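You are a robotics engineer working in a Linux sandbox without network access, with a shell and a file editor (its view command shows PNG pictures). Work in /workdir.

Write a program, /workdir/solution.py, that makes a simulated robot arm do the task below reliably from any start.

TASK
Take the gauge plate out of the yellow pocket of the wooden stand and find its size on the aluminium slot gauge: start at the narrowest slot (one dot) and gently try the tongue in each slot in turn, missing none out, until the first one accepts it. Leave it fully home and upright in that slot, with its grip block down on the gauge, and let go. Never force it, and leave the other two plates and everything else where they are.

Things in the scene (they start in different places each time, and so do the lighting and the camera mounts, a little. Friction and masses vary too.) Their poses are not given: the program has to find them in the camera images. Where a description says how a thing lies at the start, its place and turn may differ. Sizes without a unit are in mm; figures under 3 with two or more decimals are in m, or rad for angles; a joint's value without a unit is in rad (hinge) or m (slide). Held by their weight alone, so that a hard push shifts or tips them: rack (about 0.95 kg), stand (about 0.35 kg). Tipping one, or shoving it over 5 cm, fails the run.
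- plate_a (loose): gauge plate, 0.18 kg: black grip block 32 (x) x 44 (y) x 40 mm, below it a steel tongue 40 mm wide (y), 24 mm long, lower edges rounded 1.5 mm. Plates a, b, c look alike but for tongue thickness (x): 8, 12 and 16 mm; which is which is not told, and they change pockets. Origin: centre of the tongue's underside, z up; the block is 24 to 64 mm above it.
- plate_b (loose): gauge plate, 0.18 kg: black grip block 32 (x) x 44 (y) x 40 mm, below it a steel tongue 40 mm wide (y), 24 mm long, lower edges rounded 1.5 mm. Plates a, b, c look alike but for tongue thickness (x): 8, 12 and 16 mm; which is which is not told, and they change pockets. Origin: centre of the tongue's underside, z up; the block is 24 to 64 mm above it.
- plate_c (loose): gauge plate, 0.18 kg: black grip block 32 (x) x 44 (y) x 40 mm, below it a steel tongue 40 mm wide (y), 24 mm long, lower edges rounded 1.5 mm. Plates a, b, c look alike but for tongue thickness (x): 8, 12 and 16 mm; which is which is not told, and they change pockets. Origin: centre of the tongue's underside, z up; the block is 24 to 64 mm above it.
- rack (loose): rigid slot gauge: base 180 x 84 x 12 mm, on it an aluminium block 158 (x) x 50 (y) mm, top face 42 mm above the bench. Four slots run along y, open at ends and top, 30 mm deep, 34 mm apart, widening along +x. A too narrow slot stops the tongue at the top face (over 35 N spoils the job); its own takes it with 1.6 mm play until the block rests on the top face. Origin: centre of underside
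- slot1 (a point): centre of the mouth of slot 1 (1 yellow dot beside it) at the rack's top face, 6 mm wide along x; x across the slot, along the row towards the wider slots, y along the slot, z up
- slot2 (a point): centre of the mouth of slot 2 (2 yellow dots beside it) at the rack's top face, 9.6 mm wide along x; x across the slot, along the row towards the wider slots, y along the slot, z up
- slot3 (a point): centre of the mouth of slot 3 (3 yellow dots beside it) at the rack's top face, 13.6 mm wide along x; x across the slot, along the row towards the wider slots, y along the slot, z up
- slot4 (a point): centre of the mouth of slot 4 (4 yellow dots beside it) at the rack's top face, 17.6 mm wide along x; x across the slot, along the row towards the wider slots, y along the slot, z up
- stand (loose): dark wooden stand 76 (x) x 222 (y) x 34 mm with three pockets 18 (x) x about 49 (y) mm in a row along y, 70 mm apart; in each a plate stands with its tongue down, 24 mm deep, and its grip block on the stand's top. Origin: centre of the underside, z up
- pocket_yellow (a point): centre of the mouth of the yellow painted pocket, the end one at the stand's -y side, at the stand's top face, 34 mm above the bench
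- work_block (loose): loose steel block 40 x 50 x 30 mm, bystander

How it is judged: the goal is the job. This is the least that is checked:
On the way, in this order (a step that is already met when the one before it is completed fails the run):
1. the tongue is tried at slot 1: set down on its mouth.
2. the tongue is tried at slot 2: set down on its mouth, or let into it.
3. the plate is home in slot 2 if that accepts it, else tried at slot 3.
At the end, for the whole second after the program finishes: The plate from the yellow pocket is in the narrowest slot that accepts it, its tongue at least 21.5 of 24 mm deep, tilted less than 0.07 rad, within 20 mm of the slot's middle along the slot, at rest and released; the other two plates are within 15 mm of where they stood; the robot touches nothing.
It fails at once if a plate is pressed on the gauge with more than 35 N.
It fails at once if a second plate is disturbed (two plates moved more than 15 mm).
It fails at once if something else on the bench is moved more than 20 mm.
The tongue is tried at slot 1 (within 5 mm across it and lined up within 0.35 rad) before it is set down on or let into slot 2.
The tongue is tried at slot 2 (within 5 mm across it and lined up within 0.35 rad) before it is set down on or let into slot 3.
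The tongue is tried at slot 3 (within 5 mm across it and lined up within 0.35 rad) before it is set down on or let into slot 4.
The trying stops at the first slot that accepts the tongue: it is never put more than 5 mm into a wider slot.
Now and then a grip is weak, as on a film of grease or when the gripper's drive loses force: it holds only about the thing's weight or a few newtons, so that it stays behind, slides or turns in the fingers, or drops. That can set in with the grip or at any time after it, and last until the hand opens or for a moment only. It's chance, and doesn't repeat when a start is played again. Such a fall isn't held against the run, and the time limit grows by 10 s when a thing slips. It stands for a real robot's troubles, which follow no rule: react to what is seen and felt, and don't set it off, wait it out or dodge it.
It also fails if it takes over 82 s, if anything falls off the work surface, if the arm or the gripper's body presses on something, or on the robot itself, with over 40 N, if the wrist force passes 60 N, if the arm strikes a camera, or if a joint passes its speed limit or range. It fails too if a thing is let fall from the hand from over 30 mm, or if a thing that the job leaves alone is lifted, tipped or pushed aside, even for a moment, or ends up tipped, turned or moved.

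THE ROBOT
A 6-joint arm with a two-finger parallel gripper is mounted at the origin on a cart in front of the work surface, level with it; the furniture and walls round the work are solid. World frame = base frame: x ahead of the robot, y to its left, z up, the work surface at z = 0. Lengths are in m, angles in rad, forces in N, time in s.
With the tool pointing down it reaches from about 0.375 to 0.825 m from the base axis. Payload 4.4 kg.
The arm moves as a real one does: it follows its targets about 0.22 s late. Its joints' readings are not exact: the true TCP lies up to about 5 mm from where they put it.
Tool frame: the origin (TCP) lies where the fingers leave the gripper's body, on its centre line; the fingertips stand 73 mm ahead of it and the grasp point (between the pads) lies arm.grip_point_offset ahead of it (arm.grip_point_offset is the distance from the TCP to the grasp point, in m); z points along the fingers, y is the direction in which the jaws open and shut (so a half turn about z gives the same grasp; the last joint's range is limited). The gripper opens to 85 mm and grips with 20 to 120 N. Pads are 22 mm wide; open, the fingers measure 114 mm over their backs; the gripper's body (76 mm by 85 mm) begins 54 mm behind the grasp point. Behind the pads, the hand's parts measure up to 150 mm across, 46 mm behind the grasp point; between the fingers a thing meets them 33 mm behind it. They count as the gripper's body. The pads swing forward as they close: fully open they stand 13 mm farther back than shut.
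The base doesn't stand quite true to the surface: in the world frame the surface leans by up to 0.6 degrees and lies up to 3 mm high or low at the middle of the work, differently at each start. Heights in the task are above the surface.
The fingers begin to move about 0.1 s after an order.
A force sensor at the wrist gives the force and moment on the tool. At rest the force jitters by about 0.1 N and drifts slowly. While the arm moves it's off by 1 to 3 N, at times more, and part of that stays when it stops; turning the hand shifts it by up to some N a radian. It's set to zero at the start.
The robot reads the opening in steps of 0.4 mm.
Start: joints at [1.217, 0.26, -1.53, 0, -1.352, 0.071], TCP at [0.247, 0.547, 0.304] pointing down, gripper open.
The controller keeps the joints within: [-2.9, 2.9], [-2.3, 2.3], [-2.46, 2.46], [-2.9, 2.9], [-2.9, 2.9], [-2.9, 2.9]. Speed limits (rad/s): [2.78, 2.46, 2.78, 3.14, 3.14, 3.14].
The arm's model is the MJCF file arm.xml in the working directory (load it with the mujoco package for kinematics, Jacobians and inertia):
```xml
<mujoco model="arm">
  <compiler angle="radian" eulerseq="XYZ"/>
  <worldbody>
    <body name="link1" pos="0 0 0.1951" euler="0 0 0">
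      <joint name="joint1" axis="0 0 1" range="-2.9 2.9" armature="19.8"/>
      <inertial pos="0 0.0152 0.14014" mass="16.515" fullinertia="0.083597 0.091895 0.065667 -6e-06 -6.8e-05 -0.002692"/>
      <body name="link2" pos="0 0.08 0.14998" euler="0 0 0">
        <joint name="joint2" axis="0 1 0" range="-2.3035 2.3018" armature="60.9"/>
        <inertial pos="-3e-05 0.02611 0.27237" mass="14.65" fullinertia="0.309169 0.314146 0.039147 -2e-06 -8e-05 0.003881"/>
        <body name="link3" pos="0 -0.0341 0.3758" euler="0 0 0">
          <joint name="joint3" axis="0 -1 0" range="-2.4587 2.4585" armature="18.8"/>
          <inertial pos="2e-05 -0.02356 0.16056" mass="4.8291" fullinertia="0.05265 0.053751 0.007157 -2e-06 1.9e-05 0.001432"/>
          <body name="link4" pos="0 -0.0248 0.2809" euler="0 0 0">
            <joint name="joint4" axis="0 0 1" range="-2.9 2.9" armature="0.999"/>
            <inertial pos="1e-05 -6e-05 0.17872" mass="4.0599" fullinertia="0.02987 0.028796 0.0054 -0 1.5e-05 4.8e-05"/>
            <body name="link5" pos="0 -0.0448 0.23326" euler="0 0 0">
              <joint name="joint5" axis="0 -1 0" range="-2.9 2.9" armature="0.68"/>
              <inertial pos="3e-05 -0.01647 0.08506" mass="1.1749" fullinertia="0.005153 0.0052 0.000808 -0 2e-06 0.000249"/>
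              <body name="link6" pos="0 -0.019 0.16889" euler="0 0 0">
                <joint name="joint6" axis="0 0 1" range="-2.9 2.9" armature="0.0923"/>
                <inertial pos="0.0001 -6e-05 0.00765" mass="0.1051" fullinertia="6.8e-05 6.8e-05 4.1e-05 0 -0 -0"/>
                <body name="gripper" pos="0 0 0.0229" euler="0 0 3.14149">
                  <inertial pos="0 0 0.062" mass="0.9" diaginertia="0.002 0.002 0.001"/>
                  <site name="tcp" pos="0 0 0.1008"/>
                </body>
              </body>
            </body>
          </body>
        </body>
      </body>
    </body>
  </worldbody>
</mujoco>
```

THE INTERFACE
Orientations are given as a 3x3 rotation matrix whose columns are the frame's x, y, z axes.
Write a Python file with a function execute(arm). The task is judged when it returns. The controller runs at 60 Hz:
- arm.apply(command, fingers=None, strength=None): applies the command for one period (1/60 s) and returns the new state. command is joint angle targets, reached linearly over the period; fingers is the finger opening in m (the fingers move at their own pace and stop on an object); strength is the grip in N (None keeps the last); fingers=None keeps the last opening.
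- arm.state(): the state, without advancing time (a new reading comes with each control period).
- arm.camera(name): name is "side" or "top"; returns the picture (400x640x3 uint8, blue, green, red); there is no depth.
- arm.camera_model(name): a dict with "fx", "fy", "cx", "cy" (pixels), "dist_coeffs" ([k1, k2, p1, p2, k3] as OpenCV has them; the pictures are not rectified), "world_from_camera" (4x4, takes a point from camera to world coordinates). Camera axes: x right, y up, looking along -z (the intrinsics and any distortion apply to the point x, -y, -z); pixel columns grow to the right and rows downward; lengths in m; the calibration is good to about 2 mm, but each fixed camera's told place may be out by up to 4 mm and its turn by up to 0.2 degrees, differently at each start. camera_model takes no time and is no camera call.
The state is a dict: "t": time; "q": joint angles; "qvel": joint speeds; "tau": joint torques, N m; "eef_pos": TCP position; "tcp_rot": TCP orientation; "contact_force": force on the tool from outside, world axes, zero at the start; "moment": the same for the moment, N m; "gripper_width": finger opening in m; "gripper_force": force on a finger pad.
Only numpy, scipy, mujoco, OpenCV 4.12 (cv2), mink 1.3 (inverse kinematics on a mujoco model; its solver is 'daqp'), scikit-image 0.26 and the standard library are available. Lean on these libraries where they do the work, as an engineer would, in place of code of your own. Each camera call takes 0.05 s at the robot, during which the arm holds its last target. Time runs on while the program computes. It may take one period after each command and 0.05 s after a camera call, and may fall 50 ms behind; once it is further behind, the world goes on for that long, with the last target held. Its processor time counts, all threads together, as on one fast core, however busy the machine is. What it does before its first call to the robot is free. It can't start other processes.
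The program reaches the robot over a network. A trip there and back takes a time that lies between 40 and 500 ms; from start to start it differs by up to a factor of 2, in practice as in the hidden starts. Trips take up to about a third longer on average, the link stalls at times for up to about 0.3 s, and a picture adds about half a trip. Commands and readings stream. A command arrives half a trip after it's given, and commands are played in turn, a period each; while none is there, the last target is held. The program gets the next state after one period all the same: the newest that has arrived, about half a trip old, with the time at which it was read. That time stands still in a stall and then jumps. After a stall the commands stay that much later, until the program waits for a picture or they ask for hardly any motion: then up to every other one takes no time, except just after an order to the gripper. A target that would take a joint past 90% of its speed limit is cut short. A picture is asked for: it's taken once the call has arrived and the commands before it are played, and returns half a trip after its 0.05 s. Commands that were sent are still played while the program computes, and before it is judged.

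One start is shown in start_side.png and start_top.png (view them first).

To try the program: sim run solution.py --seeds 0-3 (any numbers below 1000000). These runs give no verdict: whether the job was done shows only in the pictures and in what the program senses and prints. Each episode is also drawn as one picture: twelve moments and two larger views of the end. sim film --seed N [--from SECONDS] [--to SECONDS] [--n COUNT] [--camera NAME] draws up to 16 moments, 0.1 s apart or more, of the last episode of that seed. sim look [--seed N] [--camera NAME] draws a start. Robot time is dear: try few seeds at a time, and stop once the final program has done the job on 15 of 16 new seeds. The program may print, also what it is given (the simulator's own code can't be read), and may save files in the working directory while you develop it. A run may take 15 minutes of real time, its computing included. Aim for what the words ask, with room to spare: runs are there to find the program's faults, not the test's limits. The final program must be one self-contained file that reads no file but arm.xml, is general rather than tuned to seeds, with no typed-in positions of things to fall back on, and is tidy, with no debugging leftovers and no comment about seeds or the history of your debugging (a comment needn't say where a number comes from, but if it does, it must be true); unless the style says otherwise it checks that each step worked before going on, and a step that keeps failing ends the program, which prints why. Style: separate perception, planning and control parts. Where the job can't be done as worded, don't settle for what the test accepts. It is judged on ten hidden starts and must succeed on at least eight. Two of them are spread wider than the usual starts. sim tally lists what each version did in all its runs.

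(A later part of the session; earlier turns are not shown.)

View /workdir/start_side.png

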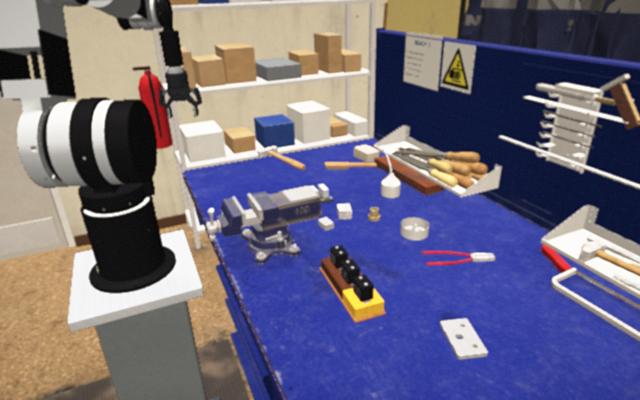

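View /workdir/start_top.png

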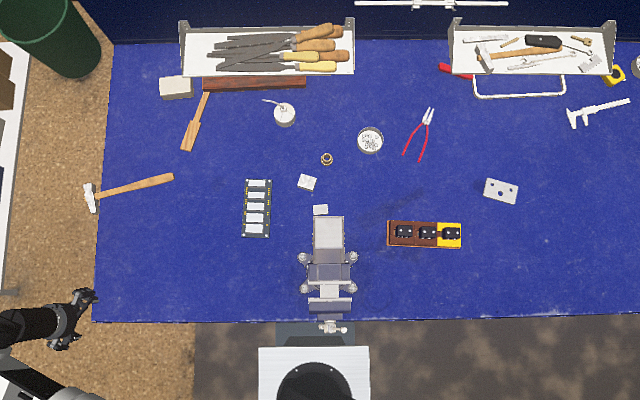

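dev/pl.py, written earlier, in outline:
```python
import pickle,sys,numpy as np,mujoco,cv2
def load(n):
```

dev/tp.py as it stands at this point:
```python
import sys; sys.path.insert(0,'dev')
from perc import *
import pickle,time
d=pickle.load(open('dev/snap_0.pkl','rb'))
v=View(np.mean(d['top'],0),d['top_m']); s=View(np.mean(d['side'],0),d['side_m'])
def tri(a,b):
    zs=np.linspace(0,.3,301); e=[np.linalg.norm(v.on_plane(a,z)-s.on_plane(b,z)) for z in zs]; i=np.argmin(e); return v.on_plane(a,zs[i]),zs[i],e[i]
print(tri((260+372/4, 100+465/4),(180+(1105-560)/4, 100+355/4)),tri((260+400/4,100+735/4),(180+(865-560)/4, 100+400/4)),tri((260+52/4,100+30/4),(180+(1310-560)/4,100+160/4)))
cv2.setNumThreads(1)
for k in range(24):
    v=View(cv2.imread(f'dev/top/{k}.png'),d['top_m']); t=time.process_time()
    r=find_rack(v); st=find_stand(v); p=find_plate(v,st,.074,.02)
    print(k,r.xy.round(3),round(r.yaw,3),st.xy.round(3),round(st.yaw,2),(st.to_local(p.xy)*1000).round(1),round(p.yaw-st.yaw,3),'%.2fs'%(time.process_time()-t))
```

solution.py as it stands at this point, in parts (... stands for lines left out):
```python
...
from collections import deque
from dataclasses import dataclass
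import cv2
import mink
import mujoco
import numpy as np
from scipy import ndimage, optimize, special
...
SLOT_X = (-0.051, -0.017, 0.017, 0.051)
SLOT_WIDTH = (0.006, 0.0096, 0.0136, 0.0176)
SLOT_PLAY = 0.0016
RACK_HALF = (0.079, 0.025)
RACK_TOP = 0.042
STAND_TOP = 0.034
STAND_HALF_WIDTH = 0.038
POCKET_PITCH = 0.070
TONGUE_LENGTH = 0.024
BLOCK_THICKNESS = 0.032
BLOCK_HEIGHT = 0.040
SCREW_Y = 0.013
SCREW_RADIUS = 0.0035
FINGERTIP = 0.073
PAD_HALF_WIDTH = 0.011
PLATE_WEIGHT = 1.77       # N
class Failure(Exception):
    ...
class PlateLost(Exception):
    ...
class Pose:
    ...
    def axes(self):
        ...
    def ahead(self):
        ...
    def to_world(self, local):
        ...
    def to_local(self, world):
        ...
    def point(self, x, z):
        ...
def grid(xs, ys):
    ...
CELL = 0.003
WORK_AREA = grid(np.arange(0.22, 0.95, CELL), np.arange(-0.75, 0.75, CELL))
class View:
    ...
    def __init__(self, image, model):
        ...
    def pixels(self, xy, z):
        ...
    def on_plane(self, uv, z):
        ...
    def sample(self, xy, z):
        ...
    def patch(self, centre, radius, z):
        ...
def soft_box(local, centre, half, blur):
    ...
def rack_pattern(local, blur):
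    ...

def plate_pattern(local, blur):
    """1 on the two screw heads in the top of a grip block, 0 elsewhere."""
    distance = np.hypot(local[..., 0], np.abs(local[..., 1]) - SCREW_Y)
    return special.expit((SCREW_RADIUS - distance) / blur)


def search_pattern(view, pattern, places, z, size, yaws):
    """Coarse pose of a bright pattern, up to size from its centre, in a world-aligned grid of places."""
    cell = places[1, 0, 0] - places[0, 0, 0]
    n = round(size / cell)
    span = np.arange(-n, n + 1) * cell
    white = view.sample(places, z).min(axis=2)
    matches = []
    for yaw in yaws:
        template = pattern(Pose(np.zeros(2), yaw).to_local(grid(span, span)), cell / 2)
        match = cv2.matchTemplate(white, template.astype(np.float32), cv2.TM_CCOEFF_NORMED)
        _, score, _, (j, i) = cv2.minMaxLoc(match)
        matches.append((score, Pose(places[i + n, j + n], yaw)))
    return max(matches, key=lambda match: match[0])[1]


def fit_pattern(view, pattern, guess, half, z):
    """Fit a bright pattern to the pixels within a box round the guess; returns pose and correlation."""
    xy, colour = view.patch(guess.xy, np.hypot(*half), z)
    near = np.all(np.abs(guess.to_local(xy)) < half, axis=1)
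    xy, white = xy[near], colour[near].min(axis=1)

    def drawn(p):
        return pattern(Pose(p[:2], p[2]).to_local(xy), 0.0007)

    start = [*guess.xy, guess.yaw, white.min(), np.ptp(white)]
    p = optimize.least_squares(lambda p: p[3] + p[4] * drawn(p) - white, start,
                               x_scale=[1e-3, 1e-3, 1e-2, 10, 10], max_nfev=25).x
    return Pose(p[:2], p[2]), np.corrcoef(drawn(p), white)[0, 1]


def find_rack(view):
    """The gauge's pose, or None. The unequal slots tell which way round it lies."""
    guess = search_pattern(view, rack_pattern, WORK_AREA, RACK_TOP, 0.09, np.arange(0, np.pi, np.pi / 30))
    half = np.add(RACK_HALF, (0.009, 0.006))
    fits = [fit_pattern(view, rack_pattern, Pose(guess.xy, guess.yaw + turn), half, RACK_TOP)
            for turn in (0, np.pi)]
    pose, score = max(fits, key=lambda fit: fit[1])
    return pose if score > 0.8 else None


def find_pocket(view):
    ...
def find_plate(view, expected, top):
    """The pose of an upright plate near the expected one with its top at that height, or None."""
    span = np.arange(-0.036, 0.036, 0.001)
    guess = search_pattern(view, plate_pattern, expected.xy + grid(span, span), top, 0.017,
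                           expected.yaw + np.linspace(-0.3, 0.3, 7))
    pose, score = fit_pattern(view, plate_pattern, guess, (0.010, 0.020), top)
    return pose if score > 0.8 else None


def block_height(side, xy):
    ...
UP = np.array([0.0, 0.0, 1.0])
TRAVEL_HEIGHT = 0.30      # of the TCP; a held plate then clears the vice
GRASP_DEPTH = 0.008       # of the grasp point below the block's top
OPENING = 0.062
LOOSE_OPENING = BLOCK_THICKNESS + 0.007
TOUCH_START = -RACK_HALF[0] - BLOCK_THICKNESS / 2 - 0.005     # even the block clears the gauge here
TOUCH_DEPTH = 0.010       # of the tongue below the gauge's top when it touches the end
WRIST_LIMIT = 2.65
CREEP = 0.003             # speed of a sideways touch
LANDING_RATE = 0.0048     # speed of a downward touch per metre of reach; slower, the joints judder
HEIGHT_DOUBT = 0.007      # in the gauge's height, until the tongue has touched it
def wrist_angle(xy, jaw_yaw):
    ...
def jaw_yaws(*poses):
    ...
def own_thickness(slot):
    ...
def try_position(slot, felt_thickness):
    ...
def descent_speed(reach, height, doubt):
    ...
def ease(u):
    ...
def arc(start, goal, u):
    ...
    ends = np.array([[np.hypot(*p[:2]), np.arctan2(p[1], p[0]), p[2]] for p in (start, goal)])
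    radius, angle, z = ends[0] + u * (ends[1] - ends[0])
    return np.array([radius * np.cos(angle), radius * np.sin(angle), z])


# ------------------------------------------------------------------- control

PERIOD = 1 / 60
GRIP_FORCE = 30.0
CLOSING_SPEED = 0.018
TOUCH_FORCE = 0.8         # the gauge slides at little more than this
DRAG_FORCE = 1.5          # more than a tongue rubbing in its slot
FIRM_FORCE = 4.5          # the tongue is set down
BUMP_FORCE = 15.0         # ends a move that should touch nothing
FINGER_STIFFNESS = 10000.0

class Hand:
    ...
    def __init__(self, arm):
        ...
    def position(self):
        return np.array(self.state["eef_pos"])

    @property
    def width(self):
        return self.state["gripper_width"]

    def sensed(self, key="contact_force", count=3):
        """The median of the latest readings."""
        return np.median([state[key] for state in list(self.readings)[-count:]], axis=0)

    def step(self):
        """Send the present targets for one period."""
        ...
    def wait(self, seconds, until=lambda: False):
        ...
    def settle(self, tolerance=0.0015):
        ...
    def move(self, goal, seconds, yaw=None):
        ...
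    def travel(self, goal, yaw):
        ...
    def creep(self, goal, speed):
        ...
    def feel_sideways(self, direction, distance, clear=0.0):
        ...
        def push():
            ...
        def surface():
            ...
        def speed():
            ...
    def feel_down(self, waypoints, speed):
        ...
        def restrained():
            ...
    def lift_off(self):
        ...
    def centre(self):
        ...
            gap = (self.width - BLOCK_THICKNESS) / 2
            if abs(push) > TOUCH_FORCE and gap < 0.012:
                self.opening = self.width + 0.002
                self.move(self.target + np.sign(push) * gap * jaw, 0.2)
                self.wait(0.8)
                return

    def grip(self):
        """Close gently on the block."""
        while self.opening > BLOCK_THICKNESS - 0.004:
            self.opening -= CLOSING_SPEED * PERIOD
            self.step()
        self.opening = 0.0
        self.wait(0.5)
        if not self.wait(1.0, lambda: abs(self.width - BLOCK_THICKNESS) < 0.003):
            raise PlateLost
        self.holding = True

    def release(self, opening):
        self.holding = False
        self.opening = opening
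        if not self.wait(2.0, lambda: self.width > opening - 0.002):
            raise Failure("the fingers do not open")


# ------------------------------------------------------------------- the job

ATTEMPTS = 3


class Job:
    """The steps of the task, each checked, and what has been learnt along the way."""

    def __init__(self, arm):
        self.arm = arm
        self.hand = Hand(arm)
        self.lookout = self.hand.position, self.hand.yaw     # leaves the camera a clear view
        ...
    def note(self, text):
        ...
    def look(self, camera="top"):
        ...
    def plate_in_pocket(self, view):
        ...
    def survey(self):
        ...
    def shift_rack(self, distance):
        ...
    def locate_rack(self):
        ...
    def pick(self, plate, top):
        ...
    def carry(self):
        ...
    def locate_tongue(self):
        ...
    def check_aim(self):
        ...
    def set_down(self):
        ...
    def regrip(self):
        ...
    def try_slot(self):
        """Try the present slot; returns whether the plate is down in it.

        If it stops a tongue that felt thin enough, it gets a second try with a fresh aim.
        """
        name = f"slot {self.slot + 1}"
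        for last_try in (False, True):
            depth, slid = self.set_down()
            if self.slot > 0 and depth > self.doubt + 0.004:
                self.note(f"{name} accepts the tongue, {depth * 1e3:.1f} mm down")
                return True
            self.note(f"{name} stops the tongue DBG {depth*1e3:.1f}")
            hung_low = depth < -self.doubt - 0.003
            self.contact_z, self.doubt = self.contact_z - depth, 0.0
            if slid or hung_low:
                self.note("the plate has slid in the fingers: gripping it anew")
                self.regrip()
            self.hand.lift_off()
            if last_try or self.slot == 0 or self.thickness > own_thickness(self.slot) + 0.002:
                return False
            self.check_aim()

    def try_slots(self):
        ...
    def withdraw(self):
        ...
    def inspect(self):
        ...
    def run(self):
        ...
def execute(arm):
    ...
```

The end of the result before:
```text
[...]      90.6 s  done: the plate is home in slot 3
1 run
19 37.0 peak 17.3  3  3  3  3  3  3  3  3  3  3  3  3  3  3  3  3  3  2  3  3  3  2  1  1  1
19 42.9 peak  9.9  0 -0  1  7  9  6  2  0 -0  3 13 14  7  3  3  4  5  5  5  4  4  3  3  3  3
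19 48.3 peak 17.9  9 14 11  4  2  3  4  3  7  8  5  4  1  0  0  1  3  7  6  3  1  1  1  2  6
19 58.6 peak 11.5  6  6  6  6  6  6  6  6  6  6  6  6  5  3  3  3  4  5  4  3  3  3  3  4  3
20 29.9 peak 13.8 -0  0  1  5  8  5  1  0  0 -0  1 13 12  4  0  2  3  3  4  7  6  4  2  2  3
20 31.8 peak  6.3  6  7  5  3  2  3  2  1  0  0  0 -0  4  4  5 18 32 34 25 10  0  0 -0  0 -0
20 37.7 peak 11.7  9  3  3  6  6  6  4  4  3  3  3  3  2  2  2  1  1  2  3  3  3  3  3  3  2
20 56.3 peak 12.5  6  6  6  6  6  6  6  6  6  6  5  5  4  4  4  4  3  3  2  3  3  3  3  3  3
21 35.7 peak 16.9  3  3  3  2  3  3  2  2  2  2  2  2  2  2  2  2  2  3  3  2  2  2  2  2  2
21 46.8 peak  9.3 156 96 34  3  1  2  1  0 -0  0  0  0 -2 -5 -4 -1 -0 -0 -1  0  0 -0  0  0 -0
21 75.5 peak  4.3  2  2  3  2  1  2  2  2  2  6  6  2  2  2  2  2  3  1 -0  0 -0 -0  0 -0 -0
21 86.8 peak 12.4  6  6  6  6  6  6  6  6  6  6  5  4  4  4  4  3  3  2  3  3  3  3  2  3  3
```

```bash
cd /workdir; python dev/pl.py 19 35 63; python - <<'E'
import sys; sys.path.insert(0,'/workdir/dev'); sys.path.insert(0,'/workdir')
from pl import *; import solution as S
d,a=load(19); P=d['pics']; print([p[0] for p in P]); v0=S.View(*P[0][1:3]); r=S.find_rack(v0); u,v=v0.pixels(r.xy,.04).astype(int)
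cv2.imwrite('dev/m2.png',np.hstack([cv2.resize(p[1][v-60:v+60,u-50:u+50],None,fx=5,fy=5,interpolation=cv2.INTER_CUBIC) for p in (P[0],P[1])]))
E
```

View /workdir/dev/m.png

View /workdir/dev/m2.png

```text
['top', 'top', 'top', 'top']
```

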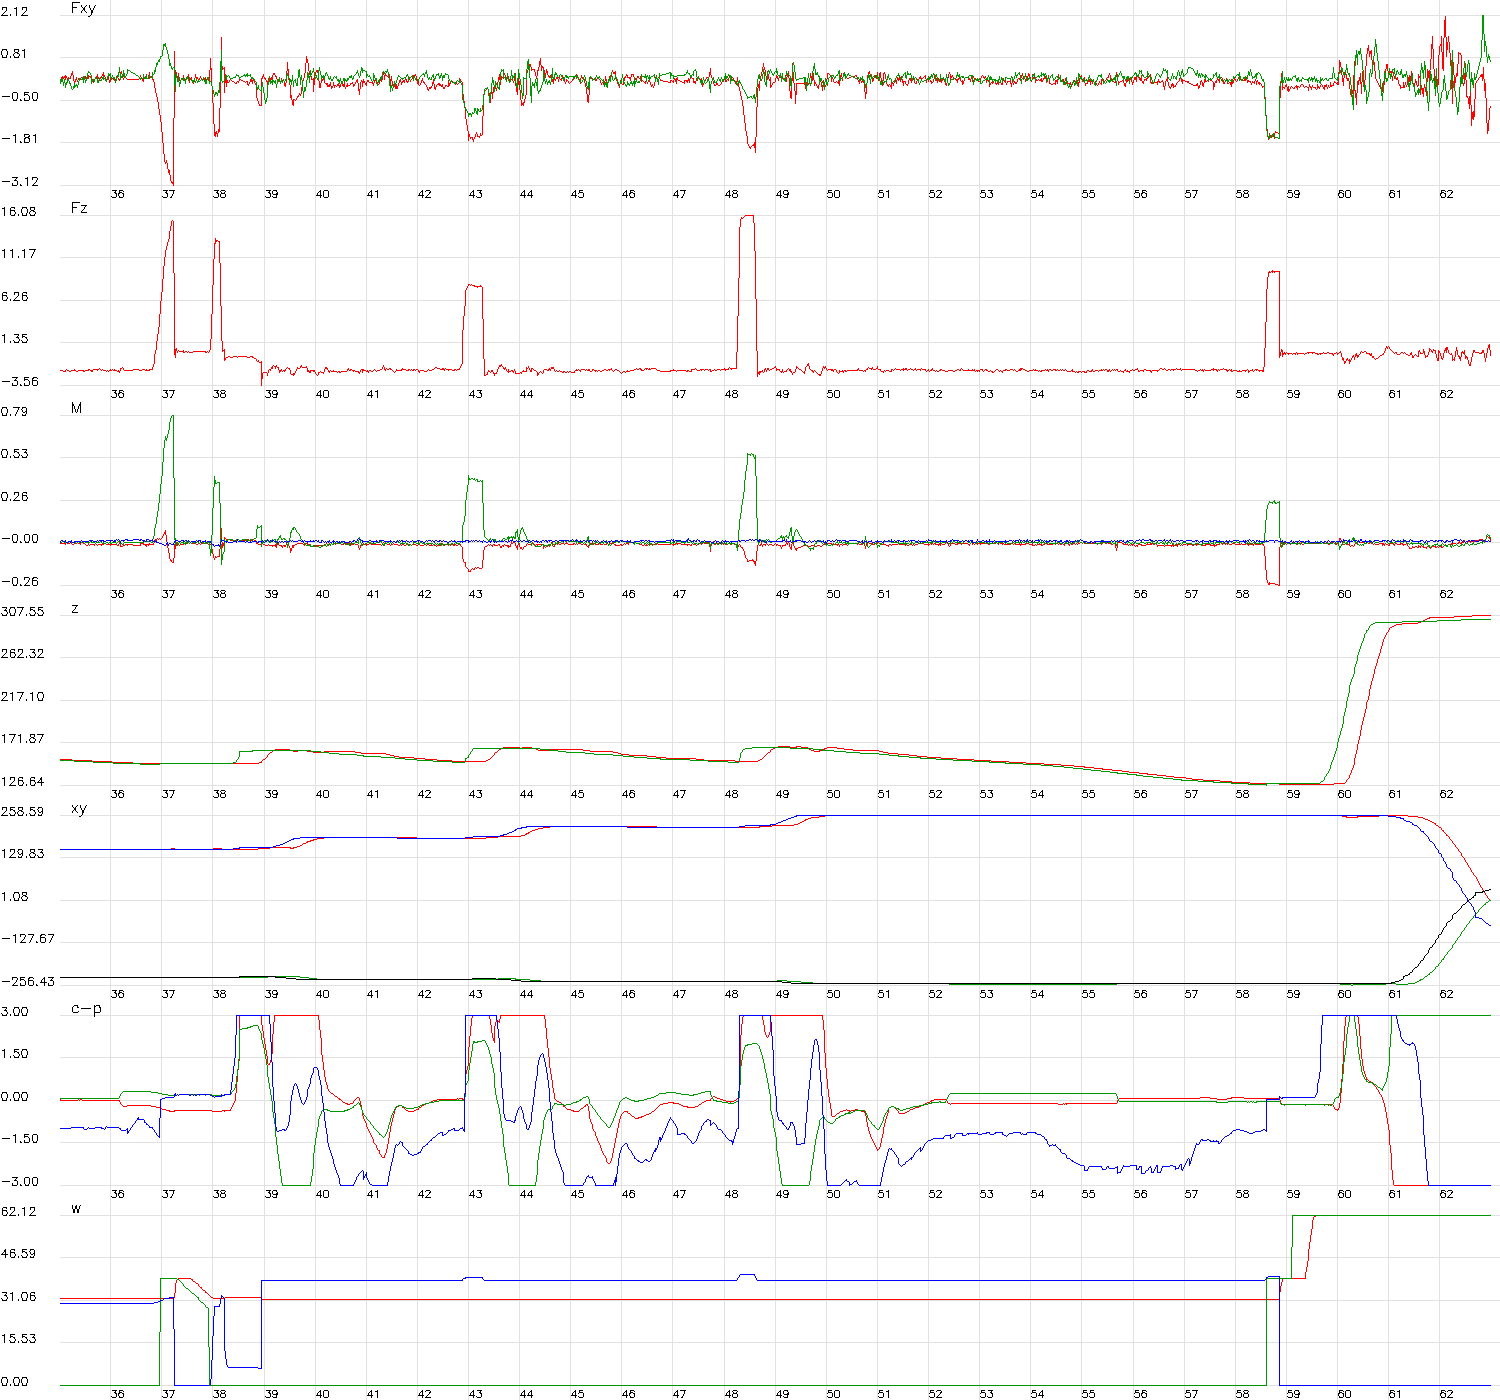

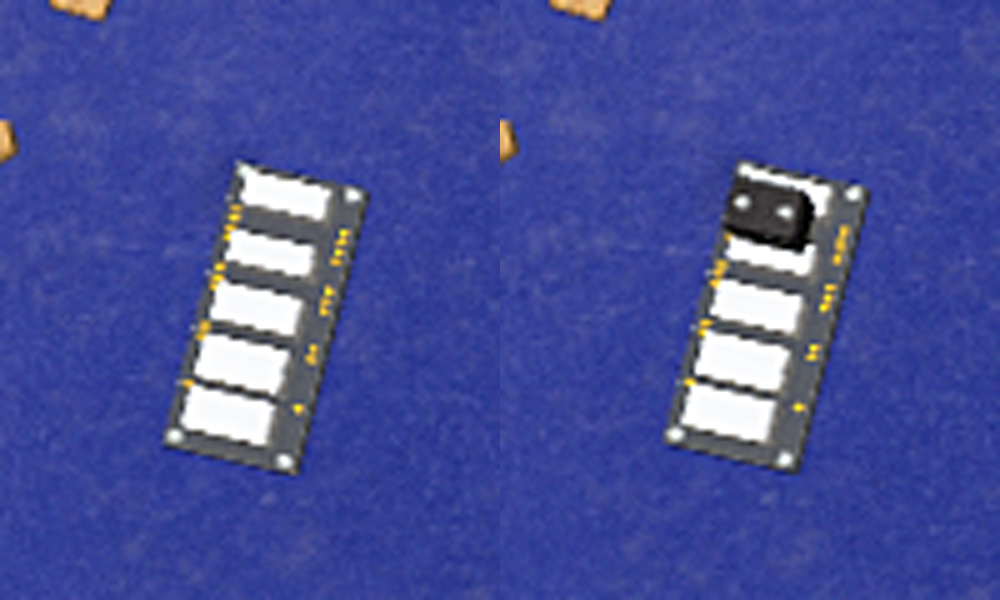

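```bash
cd /workdir; python - <<'E'
exec(open('dev/ed.py').read())
between("def search_pattern","def fit_pattern",'''def search_pattern(view, pattern, half, places, z, yaws):
    """Coarse pose of a bright pattern, which fills a box of that half size, in a grid of places."""
    cell = places[1, 0, 0] - places[0, 0, 0]
    n = round(np.hypot(*half) / cell)
    span = np.arange(-n, n + 1) * cell
    white = view.sample(places, z).min(axis=2)
    matches = []
    for yaw in yaws:
        local = Pose(np.zeros(2), yaw).to_local(grid(span, span))
        match = cv2.matchTemplate(white, pattern(local, cell / 2).astype(np.float32), cv2.TM_CCOEFF_NORMED,
                                  mask=np.all(np.abs(local) < half, axis=2).astype(np.uint8))
        _, score, _, (j, i) = cv2.minMaxLoc(np.where(np.abs(match) <= 1, match, 0))
        matches.append((score, Pose(places[i + n, j + n], yaw)))
    return max(matches, key=lambda match: match[0])[1]


''')
between("    guess = search_pattern(view, rack_pattern","    fits =",'''    half = np.add(RACK_HALF, (0.009, 0.006))
    guess = search_pattern(view, rack_pattern, half, WORK_AREA, RACK_TOP, np.arange(0, np.pi, np.pi / 30))
''')
between("    span = np.arange(-0.036","    return pose if score > 0.8 else None\n\n\ndef block",'''    half = (0.010, 0.019)
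    span = np.arange(-0.040, 0.040, 0.001)
    guess = search_pattern(view, plate_pattern, half, expected.xy + grid(span, span), top,
                           expected.yaw + np.linspace(-0.3, 0.3, 7))
    pose, score = fit_pattern(view, plate_pattern, guess, half, top)
''')
between("    def grip(self)","    def release",'''    def grip(self):
        """Close gently on the block, and once more if the grip feels weak."""
        for attempt in range(ATTEMPTS):
            if attempt:
                self.release(LOOSE_OPENING)
            while self.opening > BLOCK_THICKNESS - 0.004:
                self.opening -= CLOSING_SPEED * PERIOD
                self.step()
            self.opening = 0.0
            self.wait(0.5)
            if not self.wait(1.0, lambda: abs(self.width - BLOCK_THICKNESS) < 0.003):
                raise PlateLost
            if self.wait(0.3, lambda: not self.weak):
                self.holding = True
                return
        raise Failure("the gripper has no force")

''')
rep('''    def sensed(self''','''    @property
    def weak(self):
        return self.sensed("gripper_force") < GRIP_FORCE / 2

    def sensed(self''')
rep("ATTEMPTS = 3\n\n\n","")
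rep("PERIOD = 1 / 60\n","PERIOD = 1 / 60\nATTEMPTS = 3\n")
rep("""            if slid or hung_low:
                self.note("the plate has slid in the fingers: gripping it anew")""","""            if slid or hung_low or self.hand.weak:
                self.note("the grip has given way: gripping the plate anew")""")
save()
E
cat > dev/tp.py <<'E'
import sys,time; sys.path.insert(0,'/workdir/dev'); sys.path.insert(0,'/workdir')
from pl import *; import solution as S
cv2.setNumThreads(1)
m=load(3)[0]['pics'][0][2]
import os
for k in range(int(sys.argv[1]),int(sys.argv[2])):
    if not os.path.exists(f'dev/top/{k}.png'): os.system(f'sim look --seed {k} --camera top >/dev/null; cp $(ls -t pics/look* | head -1) dev/top/{k}.png')
    v=S.View(cv2.imread(f'dev/top/{k}.png'),m); t=time.process_time()
    r=S.find_rack(v); st=S.find_pocket(v); p=st and S.find_plate(v,st,.074)
    if not(r and p): print(k,'FAIL',r,st,p); continue
    ys=S.jaw_yaws(p,r)
    print(k,r.xy.round(2),round((r.yaw+3.14)%6.283-3.14,2),st.xy.round(2),round(st.yaw,2),(st.to_local(p.xy)*1000).round(1),round(p.yaw-st.yaw,2),np.round(ys,2),'%.1fs'%(time.process_time()-t))
for n in range(4,22):
    d,a=load(n); T=[p for p in d['pics'] if p[0]=='top']
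    if len(T)<2: continue
    v0=S.View(*T[0][1:3]); v1=S.View(*T[-1][1:3]); r=S.find_rack(v0)
    print(n,[None if (p:=S.find_plate(v1,mo:=S.Pose(r.to_world((x,0)),r.yaw),.082)) is None else (mo.to_local(p.xy)*1e3).round(1).tolist() for x in S.SLOT_X], S.find_plate(v1,S.find_pocket(v0),.074))
E
python dev/tp.py 0 70
```

```text
0 [0.62 0.16] -0.3 [ 0.51 -0.38] -0.02 [ 1.4 -0.9] -0.03 [-3.2  -3.44] 2.6s
1 [0.49 0.37] 0.3 [ 0.65 -0.25] 0.4 [-0.  -1.4] -0.02 [-2.77 -2.84] 2.2s
2 [0.52 0.16] -0.21 [ 0.65 -0.2 ] -0.04 [ 3.6 -3.6] -0.0 [-3.19 -3.35] 2.4s
3 [0.51 0.22] 0.07 [ 0.58 -0.36] 0.18 [-0.7 -0.4] 0.01 [-2.95 -3.07] 2.4s
4 [0.5  0.23] -0.22 [ 0.47 -0.24] -0.36 [3.1 0.8] 0.0 [-3.5  -3.36] 2.6s
5 [0.44 0.37] -0.11 [ 0.6  -0.33] 0.24 [ 1.8 -1.8] -0.05 [-2.95 -3.25] 2.4s
6 [0.62 0.32] -0.09 [ 0.61 -0.29] -0.4 [ 2.2 -2.2] -0.03 [-3.57 -3.23] 2.4s
7 [0.52 0.23] -0.14 [ 0.56 -0.37] 0.02 [ 0.8 -1.3] -0.02 [-3.15 -3.28] 2.4s
8 [0.54 0.35] 0.2 [ 0.51 -0.31] -0.02 [ 1.1 -0.9] -0.01 [-3.17 -2.94] 2.4s
9 [0.51 0.27] 0.16 [ 0.57 -0.35] -0.04 [ 0.5 -0.3] -0.07 [-3.25 -2.98] 2.5s
10 [0.63 0.27] -0.18 [ 0.58 -0.37] -0.06 [ 2.3 -8. ] 0.0 [-3.2  -3.32] 2.3s
11 [0.53 0.2 ] -0.3 [ 0.61 -0.29] 0.08 [ 2.5 -1. ] -0.01 [-3.07 -3.44] 2.3s
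12 [0.57 0.28] -0.21 [ 0.52 -0.31] -0.02 [ 1.3 -0.3] -0.01 [-3.17 -3.36] 2.4s
13 [0.53 0.28] -0.11 [ 0.6  -0.26] -0.32 [ 2.6 -2. ] -0.02 [-3.48 -3.26] 2.4s
14 [0.45 0.18] 0.22 [ 0.6  -0.23] 0.1 [ 2.5 -0.8] -0.01 [-3.05 -2.92] 2.4s
15 [0.54 0.39] -0.26 [ 0.63 -0.31] -0.04 [ 1.9 -1.9] -0.02 [-3.2  -3.41] 2.3s
16 [0.53 0.19] -0.08 [ 0.65 -0.25] 0.52 [ 1.7 -2.1] -0.01 [-2.63 -3.23] 2.6s
17 [0.59 0.28] -0.06 [ 0.63 -0.35] 0.18 [ 2.  -1.5] 0.0 [-2.96 -3.2 ] 2.4s
18 [0.51 0.22] -0.24 [ 0.47 -0.39] 0.1 [1.5 0.4] -0.07 [-3.11 -3.38] 2.6s
19 [0.52 0.29] -0.24 [ 0.61 -0.35] 0.2 [  3.2 -14.6] 0.0 [-2.94 -3.38] 2.4s
20 [0.49 0.28] 0.04 [ 0.49 -0.41] -0.08 [ 1.2 -4. ] -0.02 [-3.24 -3.1 ] 2.5s
21 [0.46 0.29] -0.26 [ 0.51 -0.21] -0.42 [ 0.5 -1.3] -0.02 [-0.45 -0.26] 2.6s
22 [0.55 0.22] 0.08 [ 0.6  -0.21] 0.68 [ 0.1 -3. ] -0.02 [-2.48 -3.06] 2.5s
23 [0.54 0.22] -0.25 [ 0.61 -0.34] -0.1 [ 1.6 -1.6] -0.01 [-3.25 -3.39] 2.7s
24 [0.6  0.31] 0.01 [ 0.47 -0.39] -0.62 [-0.6 -1.8] -0.02 [-3.79 -3.13] 2.5s
25 [0.65 0.22] -0.09 [ 0.5  -0.38] -0.26 [ 1.4 -0.8] -0.02 [-3.42 -3.23] 2.4s
26 [0.6  0.28] 0.14 [ 0.44 -0.36] 0.06 [1.3 0.7] 0.01 [-3.07 -3.  ] 2.1s
27 [0.5  0.17] -0.12 [ 0.59 -0.16] -0.3 [ 1.3 -1.3] -0.02 [-0.33 -0.12] 2.2s
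28 [0.55 0.26] -0.25 [ 0.58 -0.26] 0.74 [-0.3 -1.3] -0.02 [-2.42 -3.4 ] 2.3s
29 [0.5  0.18] -0.14 [ 0.4  -0.43] -0.22 [ 1.9 -1.3] -0.03 [-3.39 -3.28] 2.2s
30 [0.52 0.22] 0.04 [ 0.69 -0.21] 0.34 [ 1.2 -0. ] -0.01 [-2.81 -3.1 ] 2.3s
31 [0.55 0.17] -0.01 [ 0.44 -0.33] -0.02 [ 0. -3.] -0.02 [-3.18 -3.16] 2.2s
32 [0.6  0.34] -0.09 [ 0.49 -0.35] 0.24 [ 0.2 -3.8] -0.02 [-2.92 -3.24] 2.3s
33 [0.42 0.19] -0.14 [ 0.57 -0.32] -0.12 [ 3.4 -2.7] -0.01 [-3.27 -3.28] 2.3s
34 [0.46 0.24] 0.12 [ 0.61 -0.36] 0.26 [-0.1 -2.4] -0.02 [-2.91 -3.02] 2.2s
35 [0.62 0.18] 0.27 [ 0.58 -0.34] 0.04 [-0.7 -1.7] -0.05 [-3.15 -2.87] 2.5s
36 [0.58 0.19] -0.11 [ 0.56 -0.29] 0.5 [ 0.8 -2.1] -0.02 [-2.66 -3.25] 2.4s
37 [0.5  0.17] 0.11 [ 0.38 -0.32] -0.54 [ 1.6 -0.8] -0.02 [-3.71 -3.03] 2.4s
38 [0.48 0.17] -0.02 [ 0.41 -0.41] -0.46 [ 2.7 -1.9] -0.02 [-3.62 -3.17] 2.3s
39 [0.61 0.2 ] -0.09 [ 0.63 -0.3 ] -0.14 [1.7 1.8] -0.06 [-3.34 -3.24] 2.5s
40 [0.56 0.17] -0.41 [ 0.38 -0.38] -0.4 [2.7 0.2] -0.03 [-3.57 -3.56] 2.4s
41 [0.53 0.26] 0.2 [ 0.51 -0.33] 0.3 [ 1.9 -4.1] -0.0 [-2.85 -2.95] 2.5s
42 [0.61 0.17] 0.05 [ 0.47 -0.34] -0.28 [ 2.4 -2.9] -0.03 [-3.46 -3.09] 2.3s
43 [0.54 0.24] 0.23 [ 0.59 -0.24] 0.32 [-0.7  1.3] -0.05 [-2.87 -2.91] 2.3s
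44 [0.57 0.19] 0.3 [ 0.56 -0.31] -0.1 [-0.2  0.9] -0.07 [-3.31 -2.84] 2.4s
45 [0.49 0.22] 0.2 [ 0.54 -0.3 ] 0.38 [1.1 0.1] -0.01 [-2.77 -2.94] 2.7s
46 [0.58 0.15] 0.09 [ 0.5  -0.43] 0.02 [ 0.2 -3. ] -0.04 [-3.16 -3.05] 2.7s
47 [0.48 0.32] -0.2 [ 0.61 -0.38] 0.08 [2.2 0.5] -0.02 [-3.09 -3.34] 2.5s
48 [0.55 0.18] 0.14 [ 0.63 -0.2 ] -0.1 [1.3 0.7] -0.02 [-3.26 -3.  ] 2.5s
49 [0.46 0.34] 0.05 [ 0.59 -0.27] 0.12 [ 1.5 -3. ] -0.02 [-3.04 -3.09] 2.4s
50 [0.57 0.21] 0.27 [ 0.53 -0.35] 0.28 [0.1 0.3] -0.01 [-2.87 -2.87] 2.5s
51 [0.48 0.34] -0.18 [ 0.53 -0.4 ] -0.14 [ 0.6 -2.7] -0.03 [-3.32 -3.32] 2.5s
52 [0.52 0.27] -0.29 [ 0.48 -0.34] -0.14 [ 1.3 -1.4] -0.03 [-3.31 -3.43] 2.5s
53 [0.58 0.22] 0.25 [ 0.6  -0.27] 0.34 [2.  0.9] -0.02 [-2.83 -2.89] 2.6s
54 [0.53 0.2 ] 0.05 [ 0.41 -0.36] 0.06 [1.  0.1] -0.01 [-3.1  -3.09] 2.3s
55 [0.52 0.22] -0.14 [ 0.45 -0.36] 0.2 [ 0.7 -2.7] -0.0 [-2.94 -3.28] 2.5s
56 [0.58 0.22] 0.17 [ 0.62 -0.33] -0.2 [ 2.9 -3.4] -0.0 [-3.35 -2.97] 2.4s
57 [0.58 0.16] -0.17 [ 0.55 -0.3 ] 0.38 [ 0.8 -2.9] -0.02 [-2.78 -3.32] 2.4s
58 [0.45 0.22] -0.17 [ 0.57 -0.19] -0.16 [1.6 0.1] -0.03 [-3.34 -3.31] 2.2s
59 [0.47 0.3 ] -0.05 [ 0.49 -0.39] 0.02 [ 1.8 -4.6] -0.01 [-3.14 -3.19] 2.4s
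60 [0.45 0.22] 0.29 [ 0.63 -0.28] -0.0 [ 3.3 -2.3] -0.02 [-3.16 -2.85] 2.3s
61 [0.65 0.2 ] 0.15 [ 0.61 -0.31] 0.58 [ 0.4 -0. ] -0.01 [-2.58 -2.99] 2.4s
62 [0.46 0.28] -0.12 [ 0.55 -0.32] 0.28 [ 1.  -1.6] -0.01 [-2.88 -3.26] 2.4s
63 [0.44 0.18] 0.01 [ 0.55 -0.43] -0.24 [ 2.1 -2.7] -0.03 [-3.41 -3.14] 2.3s
64 [0.57 0.33] -0.1 [ 0.48 -0.39] 0.06 [1.4 1.4] -0.02 [-3.1  -3.25] 2.3s
65 [0.43 0.27] -0.13 [ 0.49 -0.36] -0.02 [ 2.1 -1.1] -0.0 [-3.16 -3.28] 2.4s
66 [0.5  0.16] 0.09 [ 0.6 -0.3] -0.02 [-0.2 -1.9] -0.04 [-3.2  -3.06] 2.5s
67 [0.45 0.21] -0.12 [ 0.43 -0.36] -0.4 [ 0.2 -0.5] -0.01 [-3.56 -3.27] 2.4s
68 [0.43 0.28] 0.06 [ 0.6  -0.22] -0.04 [ 1.8 -0.9] -0.01 [-3.2  -3.09] 2.3s
69 [0.6  0.31] 0.16 [ 0.6  -0.31] -0.0 [2.5 0.4] -0.06 [-3.2  -2.98] 2.5s
4 [None, None, None, [1.4, 2.2]] None
5 [None, None, None, [1.3, 0.4]] None
6 [None, None, [1.0, 1.1], None] None
7 [None, None, [1.4, 3.3], None] None
8 [None, [1.2, 2.6], None, None] None
9 [None, None, [2.9, 1.5], None] None
10 [None, None, [1.2, 1.0], None] None
11 [None, None, [1.8, 2.0], None] None
12 [None, [1.6, 0.3], None, None] None
13 [None, None, None, [1.6, 2.1]] None
14 [None, None, [2.1, 3.5], None] None
15 [None, None, [1.7, 2.0], None] None
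16 [None, None, None, None] Pose(xy=array([ 0.60724104, -0.23684376]), yaw=np.float64(0.08722968219987451))
17 [None, None, [4.0, 3.6], None] None
18 [None, None, None, None] None
19 [None, None, None, [1.1, 1.3]] None
20 [None, [2.2, 4.1], None, None] None
21 [None, None, [2.0, 0.1], None] None
```

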